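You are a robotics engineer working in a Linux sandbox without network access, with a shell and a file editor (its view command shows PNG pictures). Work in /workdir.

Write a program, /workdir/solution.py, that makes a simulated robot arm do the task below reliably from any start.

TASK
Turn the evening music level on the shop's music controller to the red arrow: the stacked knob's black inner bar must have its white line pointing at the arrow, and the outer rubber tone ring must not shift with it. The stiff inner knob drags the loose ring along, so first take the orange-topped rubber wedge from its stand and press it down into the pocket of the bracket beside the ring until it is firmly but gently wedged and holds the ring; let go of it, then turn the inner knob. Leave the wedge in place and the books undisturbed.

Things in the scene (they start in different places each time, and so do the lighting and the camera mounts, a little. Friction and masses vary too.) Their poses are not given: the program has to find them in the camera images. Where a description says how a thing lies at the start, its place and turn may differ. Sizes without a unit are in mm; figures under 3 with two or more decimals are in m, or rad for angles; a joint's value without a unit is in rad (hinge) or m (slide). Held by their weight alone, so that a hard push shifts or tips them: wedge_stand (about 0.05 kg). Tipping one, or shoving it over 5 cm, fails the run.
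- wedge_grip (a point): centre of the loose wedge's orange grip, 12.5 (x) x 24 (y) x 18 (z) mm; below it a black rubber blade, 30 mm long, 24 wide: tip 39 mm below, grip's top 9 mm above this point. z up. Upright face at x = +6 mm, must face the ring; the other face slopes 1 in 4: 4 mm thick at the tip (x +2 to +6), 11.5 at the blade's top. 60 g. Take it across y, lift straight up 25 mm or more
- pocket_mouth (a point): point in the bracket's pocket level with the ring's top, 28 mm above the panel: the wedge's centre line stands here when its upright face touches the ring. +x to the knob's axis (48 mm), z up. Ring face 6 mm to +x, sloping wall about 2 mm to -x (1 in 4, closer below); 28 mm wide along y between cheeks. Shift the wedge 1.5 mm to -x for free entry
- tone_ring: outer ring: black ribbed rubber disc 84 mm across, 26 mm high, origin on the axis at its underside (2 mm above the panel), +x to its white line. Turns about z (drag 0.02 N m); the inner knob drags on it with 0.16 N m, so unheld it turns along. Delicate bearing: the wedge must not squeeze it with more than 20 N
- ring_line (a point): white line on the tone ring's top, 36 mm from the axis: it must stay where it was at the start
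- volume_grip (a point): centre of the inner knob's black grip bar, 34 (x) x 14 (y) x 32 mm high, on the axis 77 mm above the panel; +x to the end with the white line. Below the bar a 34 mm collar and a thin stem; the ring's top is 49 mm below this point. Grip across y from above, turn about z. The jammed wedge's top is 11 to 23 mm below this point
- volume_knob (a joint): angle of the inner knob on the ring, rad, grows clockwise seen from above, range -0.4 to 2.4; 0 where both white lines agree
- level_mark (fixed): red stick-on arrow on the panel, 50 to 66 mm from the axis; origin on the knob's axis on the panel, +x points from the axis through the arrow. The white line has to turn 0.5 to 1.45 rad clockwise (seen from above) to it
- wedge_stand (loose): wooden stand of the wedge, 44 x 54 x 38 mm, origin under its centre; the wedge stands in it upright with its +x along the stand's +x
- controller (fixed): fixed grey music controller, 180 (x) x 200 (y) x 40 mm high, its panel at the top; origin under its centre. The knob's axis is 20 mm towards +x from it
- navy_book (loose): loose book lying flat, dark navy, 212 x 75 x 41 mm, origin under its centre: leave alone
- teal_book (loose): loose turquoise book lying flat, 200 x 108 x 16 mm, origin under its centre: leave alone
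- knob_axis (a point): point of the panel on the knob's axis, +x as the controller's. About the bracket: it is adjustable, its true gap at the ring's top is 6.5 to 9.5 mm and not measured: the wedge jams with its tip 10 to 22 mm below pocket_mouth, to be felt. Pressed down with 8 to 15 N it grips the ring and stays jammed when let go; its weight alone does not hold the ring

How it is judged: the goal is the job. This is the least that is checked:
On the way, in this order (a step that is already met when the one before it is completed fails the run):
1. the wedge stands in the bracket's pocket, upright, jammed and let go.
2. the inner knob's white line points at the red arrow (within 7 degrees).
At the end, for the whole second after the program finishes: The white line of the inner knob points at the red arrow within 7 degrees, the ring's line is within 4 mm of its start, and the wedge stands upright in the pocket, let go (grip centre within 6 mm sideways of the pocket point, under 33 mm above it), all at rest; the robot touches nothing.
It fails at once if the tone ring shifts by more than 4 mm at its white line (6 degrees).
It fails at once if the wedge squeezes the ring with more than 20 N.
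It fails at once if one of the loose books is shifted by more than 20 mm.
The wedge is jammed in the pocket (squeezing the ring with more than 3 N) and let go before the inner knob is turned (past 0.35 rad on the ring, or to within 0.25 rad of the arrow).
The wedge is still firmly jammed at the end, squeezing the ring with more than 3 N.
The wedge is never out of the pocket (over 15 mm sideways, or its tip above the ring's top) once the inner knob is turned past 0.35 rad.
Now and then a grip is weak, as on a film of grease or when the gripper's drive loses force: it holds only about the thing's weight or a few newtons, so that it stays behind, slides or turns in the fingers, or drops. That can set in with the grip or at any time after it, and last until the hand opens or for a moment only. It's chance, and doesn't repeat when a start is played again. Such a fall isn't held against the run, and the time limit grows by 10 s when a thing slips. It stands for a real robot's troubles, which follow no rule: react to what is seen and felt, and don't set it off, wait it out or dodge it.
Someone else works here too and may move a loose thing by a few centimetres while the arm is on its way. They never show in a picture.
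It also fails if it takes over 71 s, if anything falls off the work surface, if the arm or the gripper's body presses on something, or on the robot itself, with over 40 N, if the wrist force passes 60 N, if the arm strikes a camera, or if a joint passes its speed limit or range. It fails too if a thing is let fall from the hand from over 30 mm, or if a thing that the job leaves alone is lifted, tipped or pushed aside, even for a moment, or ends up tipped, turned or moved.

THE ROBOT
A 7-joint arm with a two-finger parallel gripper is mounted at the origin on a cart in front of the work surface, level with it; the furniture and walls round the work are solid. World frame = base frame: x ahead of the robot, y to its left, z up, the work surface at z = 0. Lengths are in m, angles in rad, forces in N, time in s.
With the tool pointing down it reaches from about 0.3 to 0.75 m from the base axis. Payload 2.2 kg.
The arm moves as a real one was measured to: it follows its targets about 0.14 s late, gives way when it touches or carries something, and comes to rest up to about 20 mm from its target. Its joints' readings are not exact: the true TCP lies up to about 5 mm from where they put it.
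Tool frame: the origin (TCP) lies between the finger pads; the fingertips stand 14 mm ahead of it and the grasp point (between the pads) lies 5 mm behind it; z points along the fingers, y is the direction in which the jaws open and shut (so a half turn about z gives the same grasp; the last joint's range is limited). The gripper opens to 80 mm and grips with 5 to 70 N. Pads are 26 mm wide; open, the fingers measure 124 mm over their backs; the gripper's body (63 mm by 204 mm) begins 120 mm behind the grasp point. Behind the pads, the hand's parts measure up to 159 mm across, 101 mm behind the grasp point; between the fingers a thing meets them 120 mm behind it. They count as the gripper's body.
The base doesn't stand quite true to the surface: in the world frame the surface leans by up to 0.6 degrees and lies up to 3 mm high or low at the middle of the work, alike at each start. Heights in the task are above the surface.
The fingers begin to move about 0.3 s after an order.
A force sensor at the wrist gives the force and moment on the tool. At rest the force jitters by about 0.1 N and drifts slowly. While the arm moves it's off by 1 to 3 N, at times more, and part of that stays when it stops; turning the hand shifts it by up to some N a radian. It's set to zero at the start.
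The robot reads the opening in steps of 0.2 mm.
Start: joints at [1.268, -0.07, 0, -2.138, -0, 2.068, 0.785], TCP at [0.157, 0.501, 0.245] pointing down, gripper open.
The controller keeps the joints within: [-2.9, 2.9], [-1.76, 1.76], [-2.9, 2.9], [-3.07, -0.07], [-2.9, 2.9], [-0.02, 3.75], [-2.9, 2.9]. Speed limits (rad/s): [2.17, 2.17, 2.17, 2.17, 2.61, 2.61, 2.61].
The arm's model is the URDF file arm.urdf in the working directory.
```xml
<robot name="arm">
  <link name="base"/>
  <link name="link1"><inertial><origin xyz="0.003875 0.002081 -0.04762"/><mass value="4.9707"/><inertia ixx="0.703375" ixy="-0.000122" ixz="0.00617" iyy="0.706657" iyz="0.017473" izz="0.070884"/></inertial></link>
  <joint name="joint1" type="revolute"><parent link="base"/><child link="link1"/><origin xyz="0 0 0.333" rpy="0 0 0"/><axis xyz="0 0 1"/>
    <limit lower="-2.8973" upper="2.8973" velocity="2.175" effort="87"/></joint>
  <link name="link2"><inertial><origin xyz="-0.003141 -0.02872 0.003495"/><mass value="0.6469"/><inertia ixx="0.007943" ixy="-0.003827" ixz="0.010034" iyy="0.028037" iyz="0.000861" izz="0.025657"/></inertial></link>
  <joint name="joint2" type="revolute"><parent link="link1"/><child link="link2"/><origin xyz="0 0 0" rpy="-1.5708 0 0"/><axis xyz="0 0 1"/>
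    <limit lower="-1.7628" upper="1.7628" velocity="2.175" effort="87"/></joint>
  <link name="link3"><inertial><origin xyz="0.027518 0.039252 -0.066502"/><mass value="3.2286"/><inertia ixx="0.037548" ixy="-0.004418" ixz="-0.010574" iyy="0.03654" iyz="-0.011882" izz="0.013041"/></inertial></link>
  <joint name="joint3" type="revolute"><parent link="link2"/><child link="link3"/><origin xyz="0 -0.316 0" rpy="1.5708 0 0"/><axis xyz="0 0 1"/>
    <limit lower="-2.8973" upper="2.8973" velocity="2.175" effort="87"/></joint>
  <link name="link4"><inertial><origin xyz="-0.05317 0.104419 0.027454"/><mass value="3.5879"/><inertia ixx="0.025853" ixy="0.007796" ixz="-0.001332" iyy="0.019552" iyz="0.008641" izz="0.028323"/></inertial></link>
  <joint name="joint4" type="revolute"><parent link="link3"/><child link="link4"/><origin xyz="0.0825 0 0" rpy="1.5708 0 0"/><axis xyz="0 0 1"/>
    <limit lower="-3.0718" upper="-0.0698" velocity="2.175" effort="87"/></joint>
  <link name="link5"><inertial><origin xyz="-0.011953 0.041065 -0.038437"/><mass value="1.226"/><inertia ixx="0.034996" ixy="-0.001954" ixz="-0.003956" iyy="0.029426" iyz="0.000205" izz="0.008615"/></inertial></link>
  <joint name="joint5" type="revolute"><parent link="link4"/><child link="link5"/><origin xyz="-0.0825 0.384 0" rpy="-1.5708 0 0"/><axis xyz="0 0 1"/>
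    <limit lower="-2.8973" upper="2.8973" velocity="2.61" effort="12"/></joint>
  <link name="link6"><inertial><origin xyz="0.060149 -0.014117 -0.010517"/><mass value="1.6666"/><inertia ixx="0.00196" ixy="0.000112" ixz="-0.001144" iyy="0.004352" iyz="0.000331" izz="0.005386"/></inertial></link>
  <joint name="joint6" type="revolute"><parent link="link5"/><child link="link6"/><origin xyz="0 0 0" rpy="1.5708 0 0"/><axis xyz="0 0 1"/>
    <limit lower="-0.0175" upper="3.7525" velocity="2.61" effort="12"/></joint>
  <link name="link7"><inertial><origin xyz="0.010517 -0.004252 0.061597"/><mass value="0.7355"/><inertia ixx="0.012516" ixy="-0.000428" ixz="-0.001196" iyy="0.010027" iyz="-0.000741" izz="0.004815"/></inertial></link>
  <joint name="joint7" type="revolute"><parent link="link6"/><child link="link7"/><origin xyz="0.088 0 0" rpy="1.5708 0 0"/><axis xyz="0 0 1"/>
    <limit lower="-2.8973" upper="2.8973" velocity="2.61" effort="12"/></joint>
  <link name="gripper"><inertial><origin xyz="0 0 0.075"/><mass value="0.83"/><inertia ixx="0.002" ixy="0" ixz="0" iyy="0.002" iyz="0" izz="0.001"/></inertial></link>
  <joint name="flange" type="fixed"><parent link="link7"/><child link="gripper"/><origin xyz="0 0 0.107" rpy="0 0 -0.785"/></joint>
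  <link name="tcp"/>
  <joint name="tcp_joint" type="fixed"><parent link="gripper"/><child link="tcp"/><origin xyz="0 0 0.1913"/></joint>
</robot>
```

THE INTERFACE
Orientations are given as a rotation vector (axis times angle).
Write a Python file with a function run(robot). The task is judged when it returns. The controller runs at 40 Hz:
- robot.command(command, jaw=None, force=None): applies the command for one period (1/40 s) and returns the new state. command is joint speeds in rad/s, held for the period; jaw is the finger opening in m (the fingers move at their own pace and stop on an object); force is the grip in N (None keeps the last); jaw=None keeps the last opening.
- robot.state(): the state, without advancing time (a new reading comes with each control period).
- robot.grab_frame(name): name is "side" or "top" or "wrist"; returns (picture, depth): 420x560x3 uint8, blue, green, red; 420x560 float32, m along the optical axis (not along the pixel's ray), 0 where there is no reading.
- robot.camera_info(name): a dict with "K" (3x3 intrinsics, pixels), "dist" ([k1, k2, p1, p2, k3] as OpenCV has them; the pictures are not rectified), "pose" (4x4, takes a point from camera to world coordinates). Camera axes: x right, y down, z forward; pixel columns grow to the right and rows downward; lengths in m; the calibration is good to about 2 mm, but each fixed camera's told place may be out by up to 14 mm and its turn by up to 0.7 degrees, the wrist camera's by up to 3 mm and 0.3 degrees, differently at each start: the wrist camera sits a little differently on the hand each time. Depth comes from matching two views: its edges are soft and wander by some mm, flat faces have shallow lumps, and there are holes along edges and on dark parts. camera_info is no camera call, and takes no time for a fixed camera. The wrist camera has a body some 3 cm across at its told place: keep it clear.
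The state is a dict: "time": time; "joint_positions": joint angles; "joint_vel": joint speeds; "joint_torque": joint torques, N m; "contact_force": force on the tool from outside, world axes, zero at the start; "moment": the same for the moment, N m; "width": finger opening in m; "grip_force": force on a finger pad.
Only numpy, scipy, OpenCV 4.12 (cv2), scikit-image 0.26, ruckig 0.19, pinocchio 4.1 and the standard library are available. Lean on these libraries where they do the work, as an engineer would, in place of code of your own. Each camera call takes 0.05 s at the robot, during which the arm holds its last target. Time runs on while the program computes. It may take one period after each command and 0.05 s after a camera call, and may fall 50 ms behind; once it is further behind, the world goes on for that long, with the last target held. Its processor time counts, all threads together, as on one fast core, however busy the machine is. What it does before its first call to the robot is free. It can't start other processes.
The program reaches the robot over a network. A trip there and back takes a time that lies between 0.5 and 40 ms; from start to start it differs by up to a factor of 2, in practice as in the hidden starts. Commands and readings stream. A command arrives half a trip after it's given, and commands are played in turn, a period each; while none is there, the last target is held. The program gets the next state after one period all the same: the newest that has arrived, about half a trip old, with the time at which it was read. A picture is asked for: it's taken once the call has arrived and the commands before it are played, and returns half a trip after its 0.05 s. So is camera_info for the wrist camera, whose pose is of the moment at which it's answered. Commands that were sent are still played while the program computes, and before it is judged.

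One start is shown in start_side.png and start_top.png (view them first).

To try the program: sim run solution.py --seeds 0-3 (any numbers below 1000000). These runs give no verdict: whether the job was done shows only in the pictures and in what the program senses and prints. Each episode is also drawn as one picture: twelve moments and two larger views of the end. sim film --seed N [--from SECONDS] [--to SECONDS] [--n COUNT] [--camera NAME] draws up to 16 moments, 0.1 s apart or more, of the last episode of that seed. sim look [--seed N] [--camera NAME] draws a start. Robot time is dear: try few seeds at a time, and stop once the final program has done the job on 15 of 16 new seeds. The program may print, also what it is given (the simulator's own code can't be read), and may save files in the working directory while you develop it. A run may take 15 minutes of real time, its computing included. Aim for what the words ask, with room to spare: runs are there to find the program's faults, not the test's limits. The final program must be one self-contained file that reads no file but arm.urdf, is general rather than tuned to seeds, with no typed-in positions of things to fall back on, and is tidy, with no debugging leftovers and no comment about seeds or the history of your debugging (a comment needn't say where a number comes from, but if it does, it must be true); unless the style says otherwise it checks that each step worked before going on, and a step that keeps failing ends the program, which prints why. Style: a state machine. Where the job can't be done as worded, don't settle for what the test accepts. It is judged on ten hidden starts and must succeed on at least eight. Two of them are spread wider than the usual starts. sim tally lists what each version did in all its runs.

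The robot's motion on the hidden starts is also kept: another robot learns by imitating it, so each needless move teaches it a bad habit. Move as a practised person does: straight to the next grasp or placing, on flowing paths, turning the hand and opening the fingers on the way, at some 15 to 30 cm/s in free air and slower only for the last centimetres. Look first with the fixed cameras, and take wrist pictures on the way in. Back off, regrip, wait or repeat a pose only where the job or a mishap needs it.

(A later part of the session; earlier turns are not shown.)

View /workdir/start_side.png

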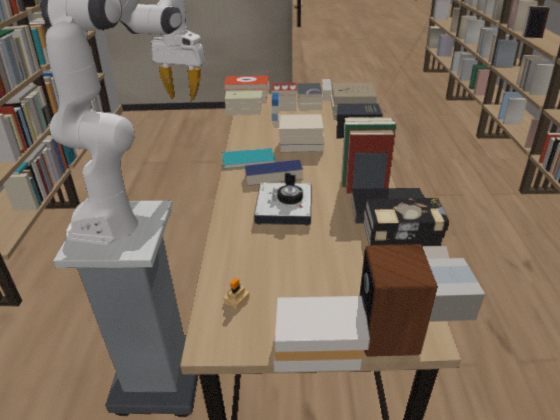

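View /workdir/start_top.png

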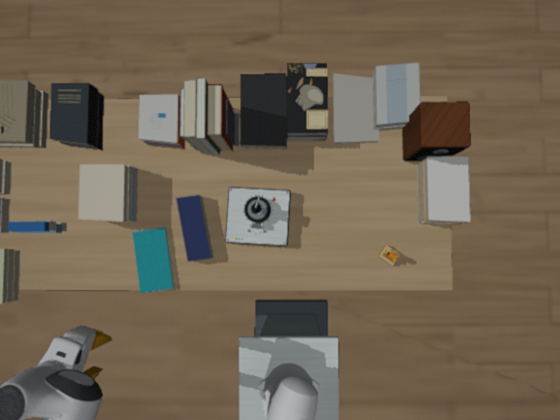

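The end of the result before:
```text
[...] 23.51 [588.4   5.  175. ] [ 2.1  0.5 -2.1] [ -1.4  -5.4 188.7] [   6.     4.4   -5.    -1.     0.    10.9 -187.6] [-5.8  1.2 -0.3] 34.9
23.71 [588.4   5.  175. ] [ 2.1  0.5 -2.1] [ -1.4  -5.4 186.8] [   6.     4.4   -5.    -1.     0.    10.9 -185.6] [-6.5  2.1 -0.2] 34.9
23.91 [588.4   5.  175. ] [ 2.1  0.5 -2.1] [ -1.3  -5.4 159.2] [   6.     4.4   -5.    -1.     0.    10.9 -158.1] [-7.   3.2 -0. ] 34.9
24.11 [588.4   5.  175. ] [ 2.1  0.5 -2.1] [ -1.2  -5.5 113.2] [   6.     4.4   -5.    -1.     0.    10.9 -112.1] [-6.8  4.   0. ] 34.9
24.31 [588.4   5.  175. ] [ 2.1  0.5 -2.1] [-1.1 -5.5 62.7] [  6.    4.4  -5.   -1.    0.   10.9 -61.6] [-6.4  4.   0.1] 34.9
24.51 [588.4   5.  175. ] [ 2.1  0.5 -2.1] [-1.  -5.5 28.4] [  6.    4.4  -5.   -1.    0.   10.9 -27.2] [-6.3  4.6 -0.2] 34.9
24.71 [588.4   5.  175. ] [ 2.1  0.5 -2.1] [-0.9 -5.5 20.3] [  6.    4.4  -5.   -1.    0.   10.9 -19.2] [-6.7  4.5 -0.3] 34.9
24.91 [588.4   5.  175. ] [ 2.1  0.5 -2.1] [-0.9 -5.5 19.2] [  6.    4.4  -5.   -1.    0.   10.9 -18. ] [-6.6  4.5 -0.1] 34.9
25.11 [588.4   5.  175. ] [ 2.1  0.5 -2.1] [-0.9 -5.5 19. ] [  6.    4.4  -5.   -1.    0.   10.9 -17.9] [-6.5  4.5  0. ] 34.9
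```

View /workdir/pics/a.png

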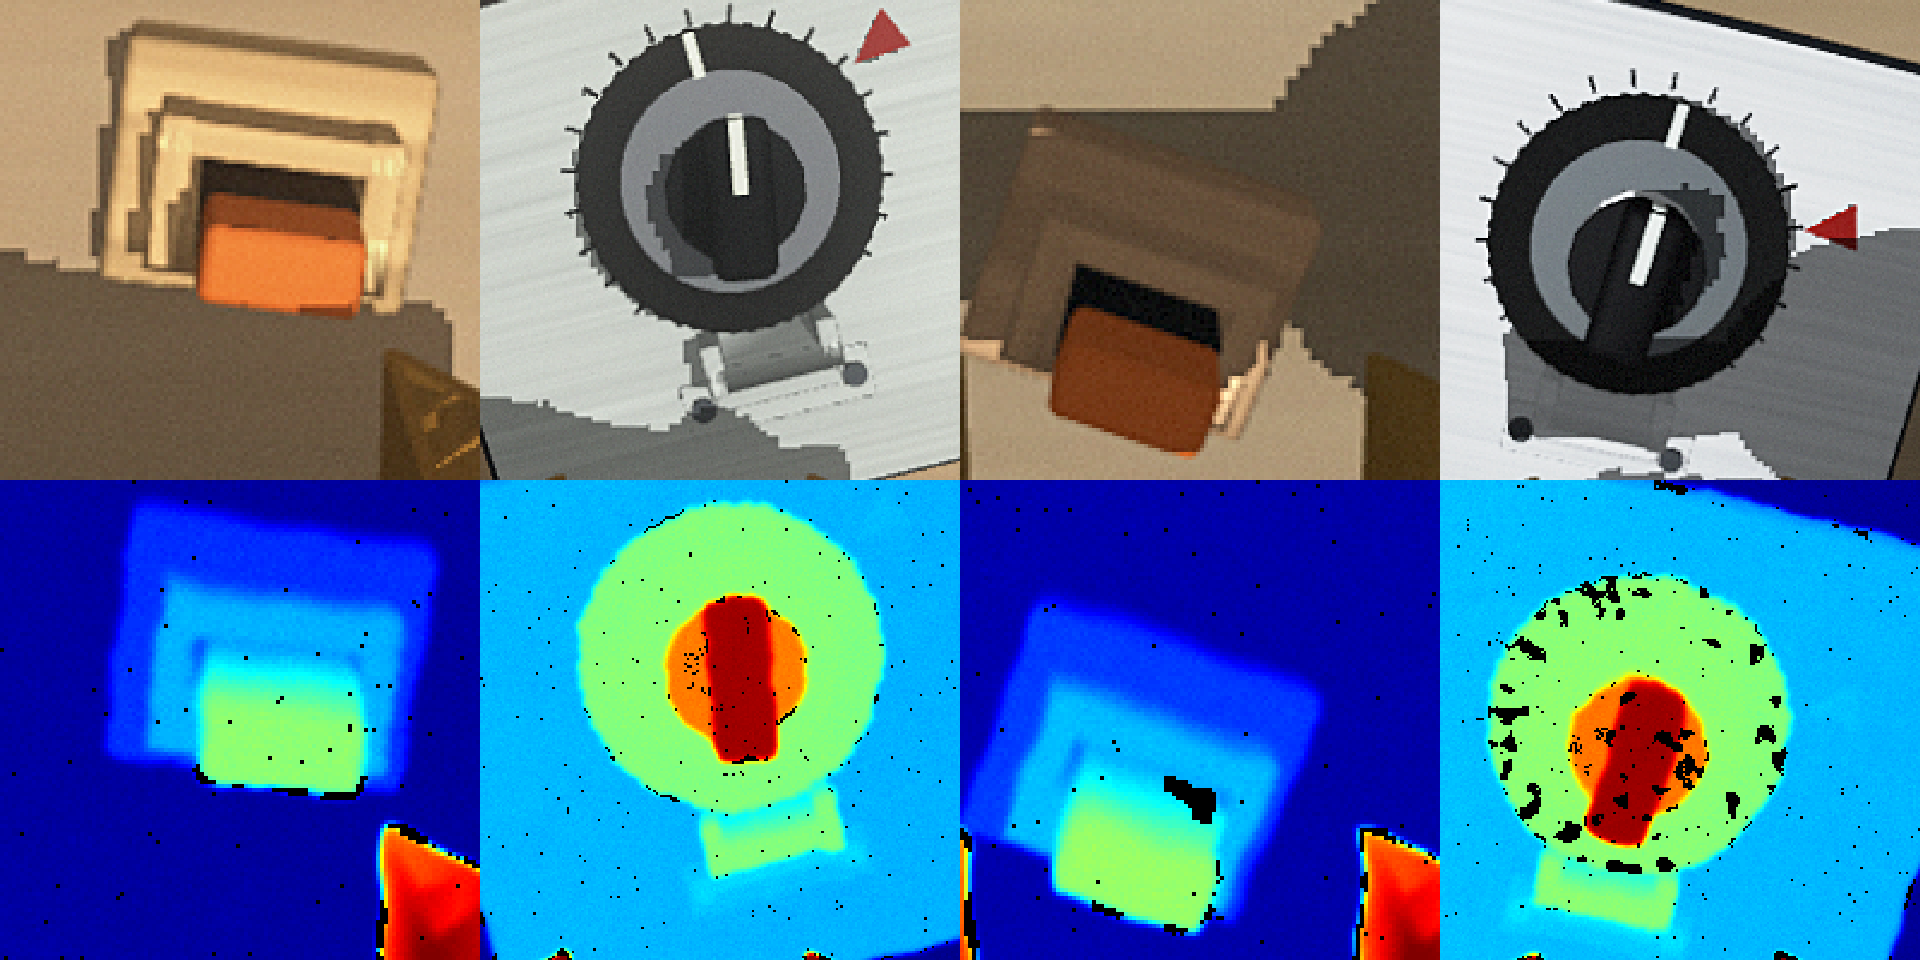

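```bash
cd /workdir; cat > idn.py <<'E'
import pickle,cv2,numpy as np
from probe import *
np.set_printoptions(precision=2,suppress=True,linewidth=200)
Kq=np.diag([40,30,50,25,35,25,10.]);Kx=np.diag([750,750,750,15,15,15.])
fl=m.getFrameId('gripper')
for i in (0,1):
  log,pics=pickle.load(open(f'd/pr{i}.pkl','rb'))
  for x,q,s in log[120::20]:
    qm=s['joint_positions']
    J=pin.computeFrameJacobian(m,D,qm,fl,pin.LOCAL_WORLD_ALIGNED)
    if abs(s['joint_vel']).max()<.03: print('%.2f'%s['time'],(Kq+J.T@Kx@J)@(q-qm),s['joint_torque']-pin.computeGeneralizedGravity(m,D,qm),s['moment'])
print(np.diff([s['time'] for _,_,s in log[:60]])*1e3)
print(np.std([s['joint_positions'] for _,_,s in log[140:150]],0)*1e3,np.std([s['joint_vel'] for _,_,s in log[140:150]],0)*1e3)
E
python3 idn.py
```

```text
3.08 [-0.34 -0.25  0.39  2.35  0.21  0.79  0.54] [-0.56 -0.26  0.13  1.55  0.16  0.55  0.39] [ 0.08  0.01 -0.03]
3.58 [-0.27 -0.2   0.45  2.17  0.18  0.74  0.46] [-0.68 -0.1   0.07  1.59  0.17  0.54  0.39] [ 0.09  0.03 -0.02]
4.17 [-0.27  1.46  0.45  0.8   0.18  0.74  0.46] [-0.65  0.38  0.08  1.16  0.18  0.61  0.38] [ 0.08  0.04 -0.02]
5.17 [-0.27 -0.77  0.46  0.08  0.21  0.56  0.46] [-0.67 -0.68  0.08  0.2   0.21  0.58  0.39] [ 0.1   0.01 -0.03]
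5.67 [-0.27 -0.76  0.46  0.06  0.21  0.55  0.46] [-0.65 -0.67  0.08  0.2   0.19  0.6   0.4 ] [ 0.09  0.01 -0.02]
9.25 [-0.62 -0.52  0.24  2.24 -0.13 -0.2  -0.32] [-0.65 -0.12  0.2   1.62 -0.12 -0.39 -0.39] [ 0.08  0.06 -0.03]
9.83 [-0.62 -0.35  0.24  2.1  -0.13 -0.2  -0.32] [-0.66 -0.07  0.21  1.56 -0.12 -0.38 -0.39] [ 0.08  0.06 -0.03]
10.83 [-0.63 -0.43  0.22  0.23 -0.13  0.57 -0.31] [-0.69 -0.46  0.2   0.37 -0.1   0.6  -0.38] [ 0.08  0.01 -0.02]
11.33 [-0.63 -0.42  0.22  0.21 -0.13  0.55 -0.31] [-0.68 -0.39  0.2   0.35 -0.1   0.59 -0.39] [ 0.08  0.01 -0.03]
11.92 [-0.67 -0.32  0.19  3.75 -0.13  1.08 -0.32] [-0.69 -0.04  0.18  1.87 -0.12  0.61 -0.39] [ 0.08  0.04 -0.02]
12.92 [-0.96 -1.   -0.07  2.3  -0.13 -0.21 -0.31] [-0.92 -0.4   0.04  1.61 -0.11 -0.39 -0.38] [ 0.09  0.06 -0.03]
13.51 [-0.97 -0.95 -0.07  2.29 -0.13 -0.2  -0.31] [-0.89 -0.41  0.02  1.62 -0.1  -0.4  -0.38] [ 0.08  0.06 -0.03]
14.01 [-0.97 -0.35 -0.07  2.41 -0.13 -0.17 -0.31] [-0.91  0.    0.03  1.6  -0.12 -0.41 -0.39] [ 0.08  0.06 -0.02]
14.51 [-0.99 -0.34 -0.09  2.45 -0.13 -0.16 -0.31] [-0.91 -0.07  0.03  1.64 -0.12 -0.41 -0.4 ] [ 0.09  0.06 -0.03]
15.01 [-1.   -0.37 -0.1   2.39 -0.13 -0.18 -0.31] [-0.92 -0.08  0.02  1.6  -0.1  -0.39 -0.39] [ 0.08  0.06 -0.02]
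15.51 [-1.   -0.7  -0.1   1.72 -0.13 -0.27 -0.31] [-0.92 -0.26  0.01  1.31 -0.11 -0.4  -0.38] [ 0.08  0.06 -0.03]
16.01 [-1.   -0.95 -0.09  1.17 -0.12 -0.34 -0.31] [-0.92 -0.48  0.03  0.93 -0.12 -0.41 -0.4 ] [ 0.08  0.06 -0.02]
16.51 [-0.94 -1.19 -0.05  0.65 -0.12 -0.41 -0.31] [-0.92 -0.71  0.03  0.56 -0.11 -0.39 -0.39] [ 0.08  0.06 -0.03]
17.01 [ 0.08 -1.19  0.82  0.67 -0.07 -0.4  -0.28] [-0.34 -0.71  0.46  0.54 -0.08 -0.4  -0.35] [ 0.08  0.06 -0.03]
17.51 [ 0.85 -1.19  1.39  0.67 -0.03 -0.4  -0.23] [ 0.08 -0.7   0.63  0.56 -0.06 -0.39 -0.3 ] [ 0.08  0.07 -0.04]
18.01 [ 1.13 -1.19  1.42  0.68  0.   -0.4  -0.16] [ 0.32 -0.71  0.65  0.55 -0.02 -0.38 -0.24] [ 0.08  0.06 -0.03]
18.51 [ 0.   -1.19  0.43  0.67 -0.05 -0.4  -0.19] [-0.24 -0.7   0.21  0.55 -0.06 -0.39 -0.27] [ 0.09  0.06 -0.03]
19.01 [-1.02 -1.19 -0.43  0.67 -0.11 -0.4  -0.23] [-0.84 -0.71 -0.23  0.54 -0.08 -0.38 -0.3 ] [ 0.08  0.05 -0.02]
19.51 [-1.48 -1.25 -0.81  0.7  -0.14 -0.4  -0.28] [-1.01 -0.71 -0.34  0.54 -0.12 -0.41 -0.35] [ 0.08  0.06 -0.03]
20.01 [-1.15 -2.24 -0.53  1.47 -0.14 -0.34 -0.3 ] [-0.96 -1.27 -0.32  0.98 -0.12 -0.38 -0.37] [ 0.09  0.05 -0.03]
20.51 [-1.15 -3.23 -0.54  2.26 -0.14 -0.27 -0.3 ] [-0.95 -1.84 -0.31  1.45 -0.12 -0.4  -0.37] [ 0.08  0.06 -0.03]
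21.01 [-1.15 -3.93 -0.54  2.74 -0.14 -0.23 -0.3 ] [-0.95 -2.23 -0.31  1.63 -0.1  -0.39 -0.38] [ 0.09  0.06 -0.03]
21.51 [-1.15 -2.85 -0.54  1.86 -0.14 -0.26 -0.3 ] [-0.96 -1.72 -0.31  1.27 -0.1  -0.36 -0.37] [ 0.08  0.05 -0.03]
22.01 [-1.15 -1.89 -0.54  1.12 -0.14 -0.28 -0.3 ] [-0.96 -1.17 -0.31  0.83 -0.11 -0.32 -0.37] [ 0.08  0.06 -0.03]
22.51 [-1.15 -0.98 -0.53  0.43 -0.14 -0.3  -0.3 ] [-0.96 -0.63 -0.31  0.43 -0.11 -0.26 -0.37] [ 0.08  0.04 -0.03]
25.01 [-0.84 -0.98 -0.33  0.43  0.16 -0.3   0.47] [-0.94 -0.62 -0.39  0.41  0.16 -0.27  0.39] [ 0.16 -0.01 -0.09]
3.58 [-0.02 -0.57  0.63  2.26  0.21  0.14  0.46] [-0.58 -0.27  0.16  1.63  0.19 -0.07  0.41] [-0.1  -0.15 -0.06]
4.16 [-0.02  1.28  0.63  0.86  0.2   0.11  0.46] [-0.58  0.25  0.14  1.22  0.19  0.01  0.39] [-0.1  -0.16 -0.06]
5.16 [-0.03 -1.2   0.64  0.29  0.22  0.59  0.46] [-0.6  -0.96  0.15  0.28  0.23  0.59  0.4 ] [-0.09 -0.18 -0.05]
5.66 [-0.02 -1.18  0.64  0.27  0.22  0.57  0.46] [-0.59 -0.97  0.15  0.29  0.21  0.61  0.38] [-0.09 -0.17 -0.06]
9.23 [-0.26 -1.96  0.49  2.33 -0.09  0.19 -0.32] [-0.45 -1.1   0.34  1.6  -0.09  0.02 -0.39] [-0.12 -0.16 -0.06]
9.82 [-0.26 -1.77  0.49  2.18 -0.09  0.18 -0.32] [-0.45 -1.05  0.33  1.56 -0.09  0.01 -0.4 ] [-0.1  -0.16 -0.06]
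10.82 [-0.27 -0.64  0.48 -0.09 -0.09  0.53 -0.31] [-0.47 -0.58  0.31  0.12 -0.08  0.57 -0.36] [-0.1  -0.18 -0.05]
11.32 [-0.27 -0.62  0.48 -0.12 -0.09  0.5  -0.31] [-0.48 -0.56  0.34  0.12 -0.08  0.57 -0.39] [-0.11 -0.17 -0.06]
11.89 [-0.06 -0.6   0.66  3.42 -0.08  0.98 -0.31] [-0.37 -0.24  0.39  1.74 -0.09  0.59 -0.38] [-0.11 -0.17 -0.06]
12.89 [ 0.53 -1.16  1.08  2.37 -0.03 -0.21 -0.27] [-0.02 -0.46  0.63  1.64 -0.07 -0.4  -0.35] [-0.1  -0.16 -0.06]
13.47 [ 0.53 -1.05  1.08  2.3  -0.03 -0.21 -0.27] [-0.02 -0.45  0.64  1.65 -0.05 -0.39 -0.34] [-0.1  -0.14 -0.06]
13.97 [ 0.55 -0.44  1.09  2.42 -0.02 -0.18 -0.27] [-0.01 -0.08  0.62  1.64 -0.04 -0.4  -0.34] [-0.1  -0.14 -0.06]
14.47 [ 0.57 -0.51  1.1   2.48 -0.02 -0.17 -0.27] [ 0.01 -0.18  0.63  1.65 -0.02 -0.4  -0.33] [-0.11 -0.13 -0.06]
14.97 [ 0.58 -0.52  1.1   2.41 -0.02 -0.18 -0.26] [ 0.01 -0.17  0.64  1.64 -0.03 -0.4  -0.33] [-0.11 -0.14 -0.07]
15.47 [ 0.53 -0.87  1.06  1.74 -0.02 -0.27 -0.27] [-0.02 -0.37  0.61  1.32 -0.03 -0.38 -0.34] [-0.11 -0.14 -0.06]
15.97 [ 0.48 -1.1   1.02  1.16 -0.02 -0.35 -0.27] [-0.03 -0.58  0.59  0.92 -0.04 -0.39 -0.33] [-0.11 -0.14 -0.06]
16.48 [ 0.49 -1.33  1.02  0.62 -0.02 -0.42 -0.27] [-0.08 -0.79  0.58  0.52 -0.04 -0.4  -0.34] [-0.11 -0.14 -0.07]
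16.98 [ 1.14 -1.35  1.43  0.61  0.02 -0.42 -0.21] [ 0.23 -0.81  0.62  0.48 -0.02 -0.4  -0.28] [-0.12 -0.15 -0.06]
17.48 [ 1.53 -1.36  1.56  0.59  0.05 -0.42 -0.15] [ 0.48 -0.82  0.63  0.47  0.   -0.4  -0.21] [-0.11 -0.14 -0.07]
17.98 [ 1.82 -1.37  1.61  0.58  0.07 -0.42 -0.09] [ 0.74 -0.81  0.63  0.47  0.01 -0.4  -0.16] [-0.11 -0.14 -0.06]
18.48 [ 0.61 -1.36  0.58  0.59 -0.   -0.42 -0.12] [ 0.14 -0.83  0.21  0.46 -0.01 -0.4  -0.18] [-0.11 -0.14 -0.06]
18.98 [-0.48 -1.35 -0.31  0.61 -0.07 -0.41 -0.15] [-0.5  -0.82 -0.27  0.49 -0.06 -0.4  -0.2 ] [-0.11 -0.14 -0.06]
19.48 [-1.5  -1.39 -1.14  0.67 -0.13 -0.41 -0.18] [-1.09 -0.81 -0.72  0.5  -0.1  -0.42 -0.26] [-0.11 -0.15 -0.07]
19.98 [-1.26 -2.45 -0.95  1.45 -0.12 -0.35 -0.19] [-1.02 -1.41 -0.66  0.96 -0.09 -0.4  -0.25] [-0.11 -0.14 -0.06]
20.48 [-1.26 -3.53 -0.95  2.26 -0.12 -0.29 -0.19] [-1.01 -1.99 -0.64  1.39 -0.09 -0.39 -0.25] [-0.11 -0.15 -0.06]
20.98 [-1.27 -4.35 -0.95  2.84 -0.12 -0.23 -0.19] [-1.   -2.46 -0.65  1.69 -0.09 -0.41 -0.26] [-0.11 -0.15 -0.06]
21.48 [-1.26 -3.18 -0.95  1.94 -0.12 -0.27 -0.19] [-1.01 -1.91 -0.65  1.29 -0.08 -0.37 -0.26] [-0.1  -0.15 -0.06]
21.98 [-1.27 -2.15 -0.95  1.19 -0.12 -0.3  -0.19] [-1.   -1.33 -0.64  0.85 -0.09 -0.33 -0.26] [-0.1  -0.15 -0.06]
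22.48 [-1.27 -1.18 -0.95  0.48 -0.12 -0.32 -0.19] [-0.99 -0.75 -0.65  0.43 -0.08 -0.29 -0.26] [-0.11 -0.15 -0.06]
24.98 [-0.95 -1.18 -0.74  0.48  0.12 -0.32  0.47] [-0.97 -0.73 -0.7   0.4   0.14 -0.29  0.38] [-0.26 -0.1  -0.11]
[25. 25. 25. 25. 25. 25. 25. 25. 25. 25. 25. 25. 25. 25. 25. 25. 25. 25. 25. 25. 25. 25. 25. 25. 25. 25. 25. 25. 25. 25. 25. 25. 25. 25. 25. 25. 25. 25. 25. 25. 25. 25. 25. 25. 25. 25. 25. 25. 25.
 25. 25. 25. 25. 25. 25. 25. 25. 25. 25.]
[0.   0.   0.   0.   0.   0.   0.01] [2.14 2.35 2.03 2.85 1.14 1.11 2.04]
```

```bash
cd /workdir; cat > idn.py <<'E'
import pickle,cv2,numpy as np
from probe import *
np.set_printoptions(precision=2,suppress=True,linewidth=200)
for fr in ('gripper','tcp'):
 fl=m.getFrameId(fr)
 for i in (0,1):
  log,pics=pickle.load(open(f'd/pr{i}.pkl','rb'))
  for dl in (0,1,2,3):
   A=[];b=[]
   for k in range(5,len(log)):
    s=log[k][2];q=log[k-dl][1];qm=s['joint_positions'];v=s['joint_vel'];e=q-qm
    J=pin.computeFrameJacobian(m,D,qm,fl,pin.LOCAL_WORLD_ALIGNED);Jt=J[:3].T@J[:3];Jr=J[3:].T@J[3:]
    A.append(np.c_[np.diag(e),Jt@e,Jr@e,-np.diag(v),-Jt@v,-Jr@v,np.eye(7)]);b.append(s['joint_torque']-pin.computeGeneralizedGravity(m,D,qm))
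   A=np.vstack(A);b=np.concatenate(b);x=np.linalg.lstsq(A,b,rcond=None)[0]
   print(fr,i,dl,x,'%.3f'%np.std(A@x-b))
  if fr=='tcp':
   V=np.array([s['joint_vel'] for _,_,s in log]);B=np.array([s['joint_torque']-pin.computeGeneralizedGravity(m,D,s['joint_positions']) for _,_,s in log])
   for j in range(7): print(j,[round(float(np.median(B[(sg*V[:,j]>.008)&(sg*V[:,j]<.1),j])),2) for sg in (1,-1)])
E
python3 idn.py 2>/dev/null
```

```text
gripper 0 0 [   26.65    30.97    43.14    25.18 -4287.23    24.69    11.92   315.52    11.6      4.96     5.18    -1.       5.69    -2.13     3.15     1.69    39.58     1.98    -0.39    -0.23    -0.19     0.3
    -0.04     0.07    -0.08] 0.090
gripper 0 1 [   37.2     31.95    44.62    26.09 -1445.59    24.57    10.62   364.1     14.02     5.45     5.9     -4.26     5.79    -2.13     2.56     1.23    37.83     2.05    -0.29    -0.15    -0.19     0.23
    -0.01     0.06    -0.07] 0.050
gripper 0 2 [ 44.01  33.36  48.5   26.18 953.39  24.34   9.31 404.04  15.87   5.07   6.57  -8.29   5.54  -2.09   1.89   0.81  32.85   1.92  -0.22  -0.07  -0.21   0.18   0.01   0.04  -0.07] 0.041
gripper 0 3 [  44.05   35.21   54.33   25.48 2431.33   24.22    8.44  428.08   16.8     3.92    6.99  -12.33    4.97   -1.99    1.22    0.48   24.72    1.62   -0.21   -0.03   -0.25    0.16    0.02    0.04
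   -0.07] 0.078
gripper 1 0 [   21.94    30.29    57.17    25.61 -1908.64    23.36    10.49   326.23    13.22     4.38     5.89     0.89     6.06    -3.04     2.84     1.44    40.21     2.25    -0.37    -0.26    -0.24     0.28
    -0.01     0.05    -0.08] 0.104
gripper 1 1 [  34.16   30.98   51.06   25.98 -461.77   23.98    9.93  371.75   14.87    5.16    6.22   -2.86    5.95   -2.45    2.45    1.11   38.21    2.18   -0.31   -0.16   -0.22    0.22   -0.      0.05
   -0.07] 0.058
gripper 1 2 [ 45.22  31.91  46.78  25.6  663.63  24.4    9.14 408.35  16.08   5.24   6.48  -7.21   5.52  -1.8    1.92   0.78  33.1    1.96  -0.27  -0.08  -0.21   0.17   0.     0.04  -0.07] 0.047
gripper 1 3 [  51.22   33.05   45.06   24.65 1332.35   24.65    8.42  430.46   16.72    4.44    6.55  -11.41    4.83   -1.16    1.31    0.48   25.03    1.62   -0.24   -0.02   -0.21    0.15    0.01    0.04
   -0.07] 0.087
tcp 0 0 [ 44.07  49.55  62.45  24.57 147.77  23.26  16.12 216.47   6.06   7.42   7.3  -14.14   5.53  -3.04   3.22   2.44  26.09   0.99  -0.3   -0.34  -0.38   0.44   0.03   0.06  -0.08] 0.142
tcp 0 1 [  52.09   53.28   64.75   26.   1233.96   23.21   16.01  241.96    6.94    7.23    7.75  -16.5     5.77   -2.73    2.68    2.04   23.92    0.96   -0.22   -0.28   -0.39    0.4     0.04    0.06
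   -0.08] 0.132
tcp 0 2 [  54.4    56.7    68.14   26.67 1827.58   23.1    15.75  261.99    7.45    6.13    7.9   -19.14    5.68   -2.32    2.07    1.61   19.96    0.86   -0.2    -0.23   -0.41    0.37    0.05    0.05
   -0.08] 0.137
tcp 0 3 [  50.22   59.4    72.2    26.56 1833.67   23.05   15.56  273.76    7.54    4.47    7.61  -21.66    5.25   -1.86    1.42    1.19   14.4     0.69   -0.23   -0.2    -0.44    0.35    0.05    0.04
   -0.08] 0.155
0 [nan, -0.98]
1 [-0.07, -3.13]
2 [0.64, -1.11]
3 [1.61, -0.18]
4 [nan, nan]
5 [0.6, -0.41]
6 [0.38, -0.37]
tcp 1 0 [   44.5     49.43    62.57    22.55 -5615.3     23.      14.48   241.32     7.93     7.61     7.87   -12.95     6.08    -0.22     3.54     2.17    28.9      1.27    -0.29    -0.38    -0.3      0.43
    -0.03     0.07    -0.09] 0.168
tcp 1 1 [   56.61    52.45    57.43    23.12 -4339.65    23.62    14.78   271.14     8.51     7.87     7.89   -15.83     6.2      0.19     3.16     1.87    26.99     1.16    -0.24    -0.3     -0.29     0.39
    -0.03     0.07    -0.09] 0.154
tcp 1 2 [   65.62    55.02    53.77    23.1  -3421.17    23.99    14.67   294.68     8.9      7.24     7.65   -18.83     6.03     0.64     2.63     1.5     22.98     1.      -0.2     -0.24    -0.28     0.37
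    -0.03     0.06    -0.09] 0.156
tcp 1 3 [   68.72    56.89    52.15    22.6  -2938.4     24.12    14.34   308.73     9.12     5.76     7.06   -21.51     5.59     1.12     1.99     1.09    17.03     0.8     -0.19    -0.2     -0.28     0.36
    -0.03     0.06    -0.09] 0.173
0 [nan, -0.7]
1 [-0.17, -3.01]
2 [0.64, -1.2]
3 [1.64, -0.07]
4 [nan, nan]
5 [0.6, -0.41]
6 [0.39, -0.38]
```

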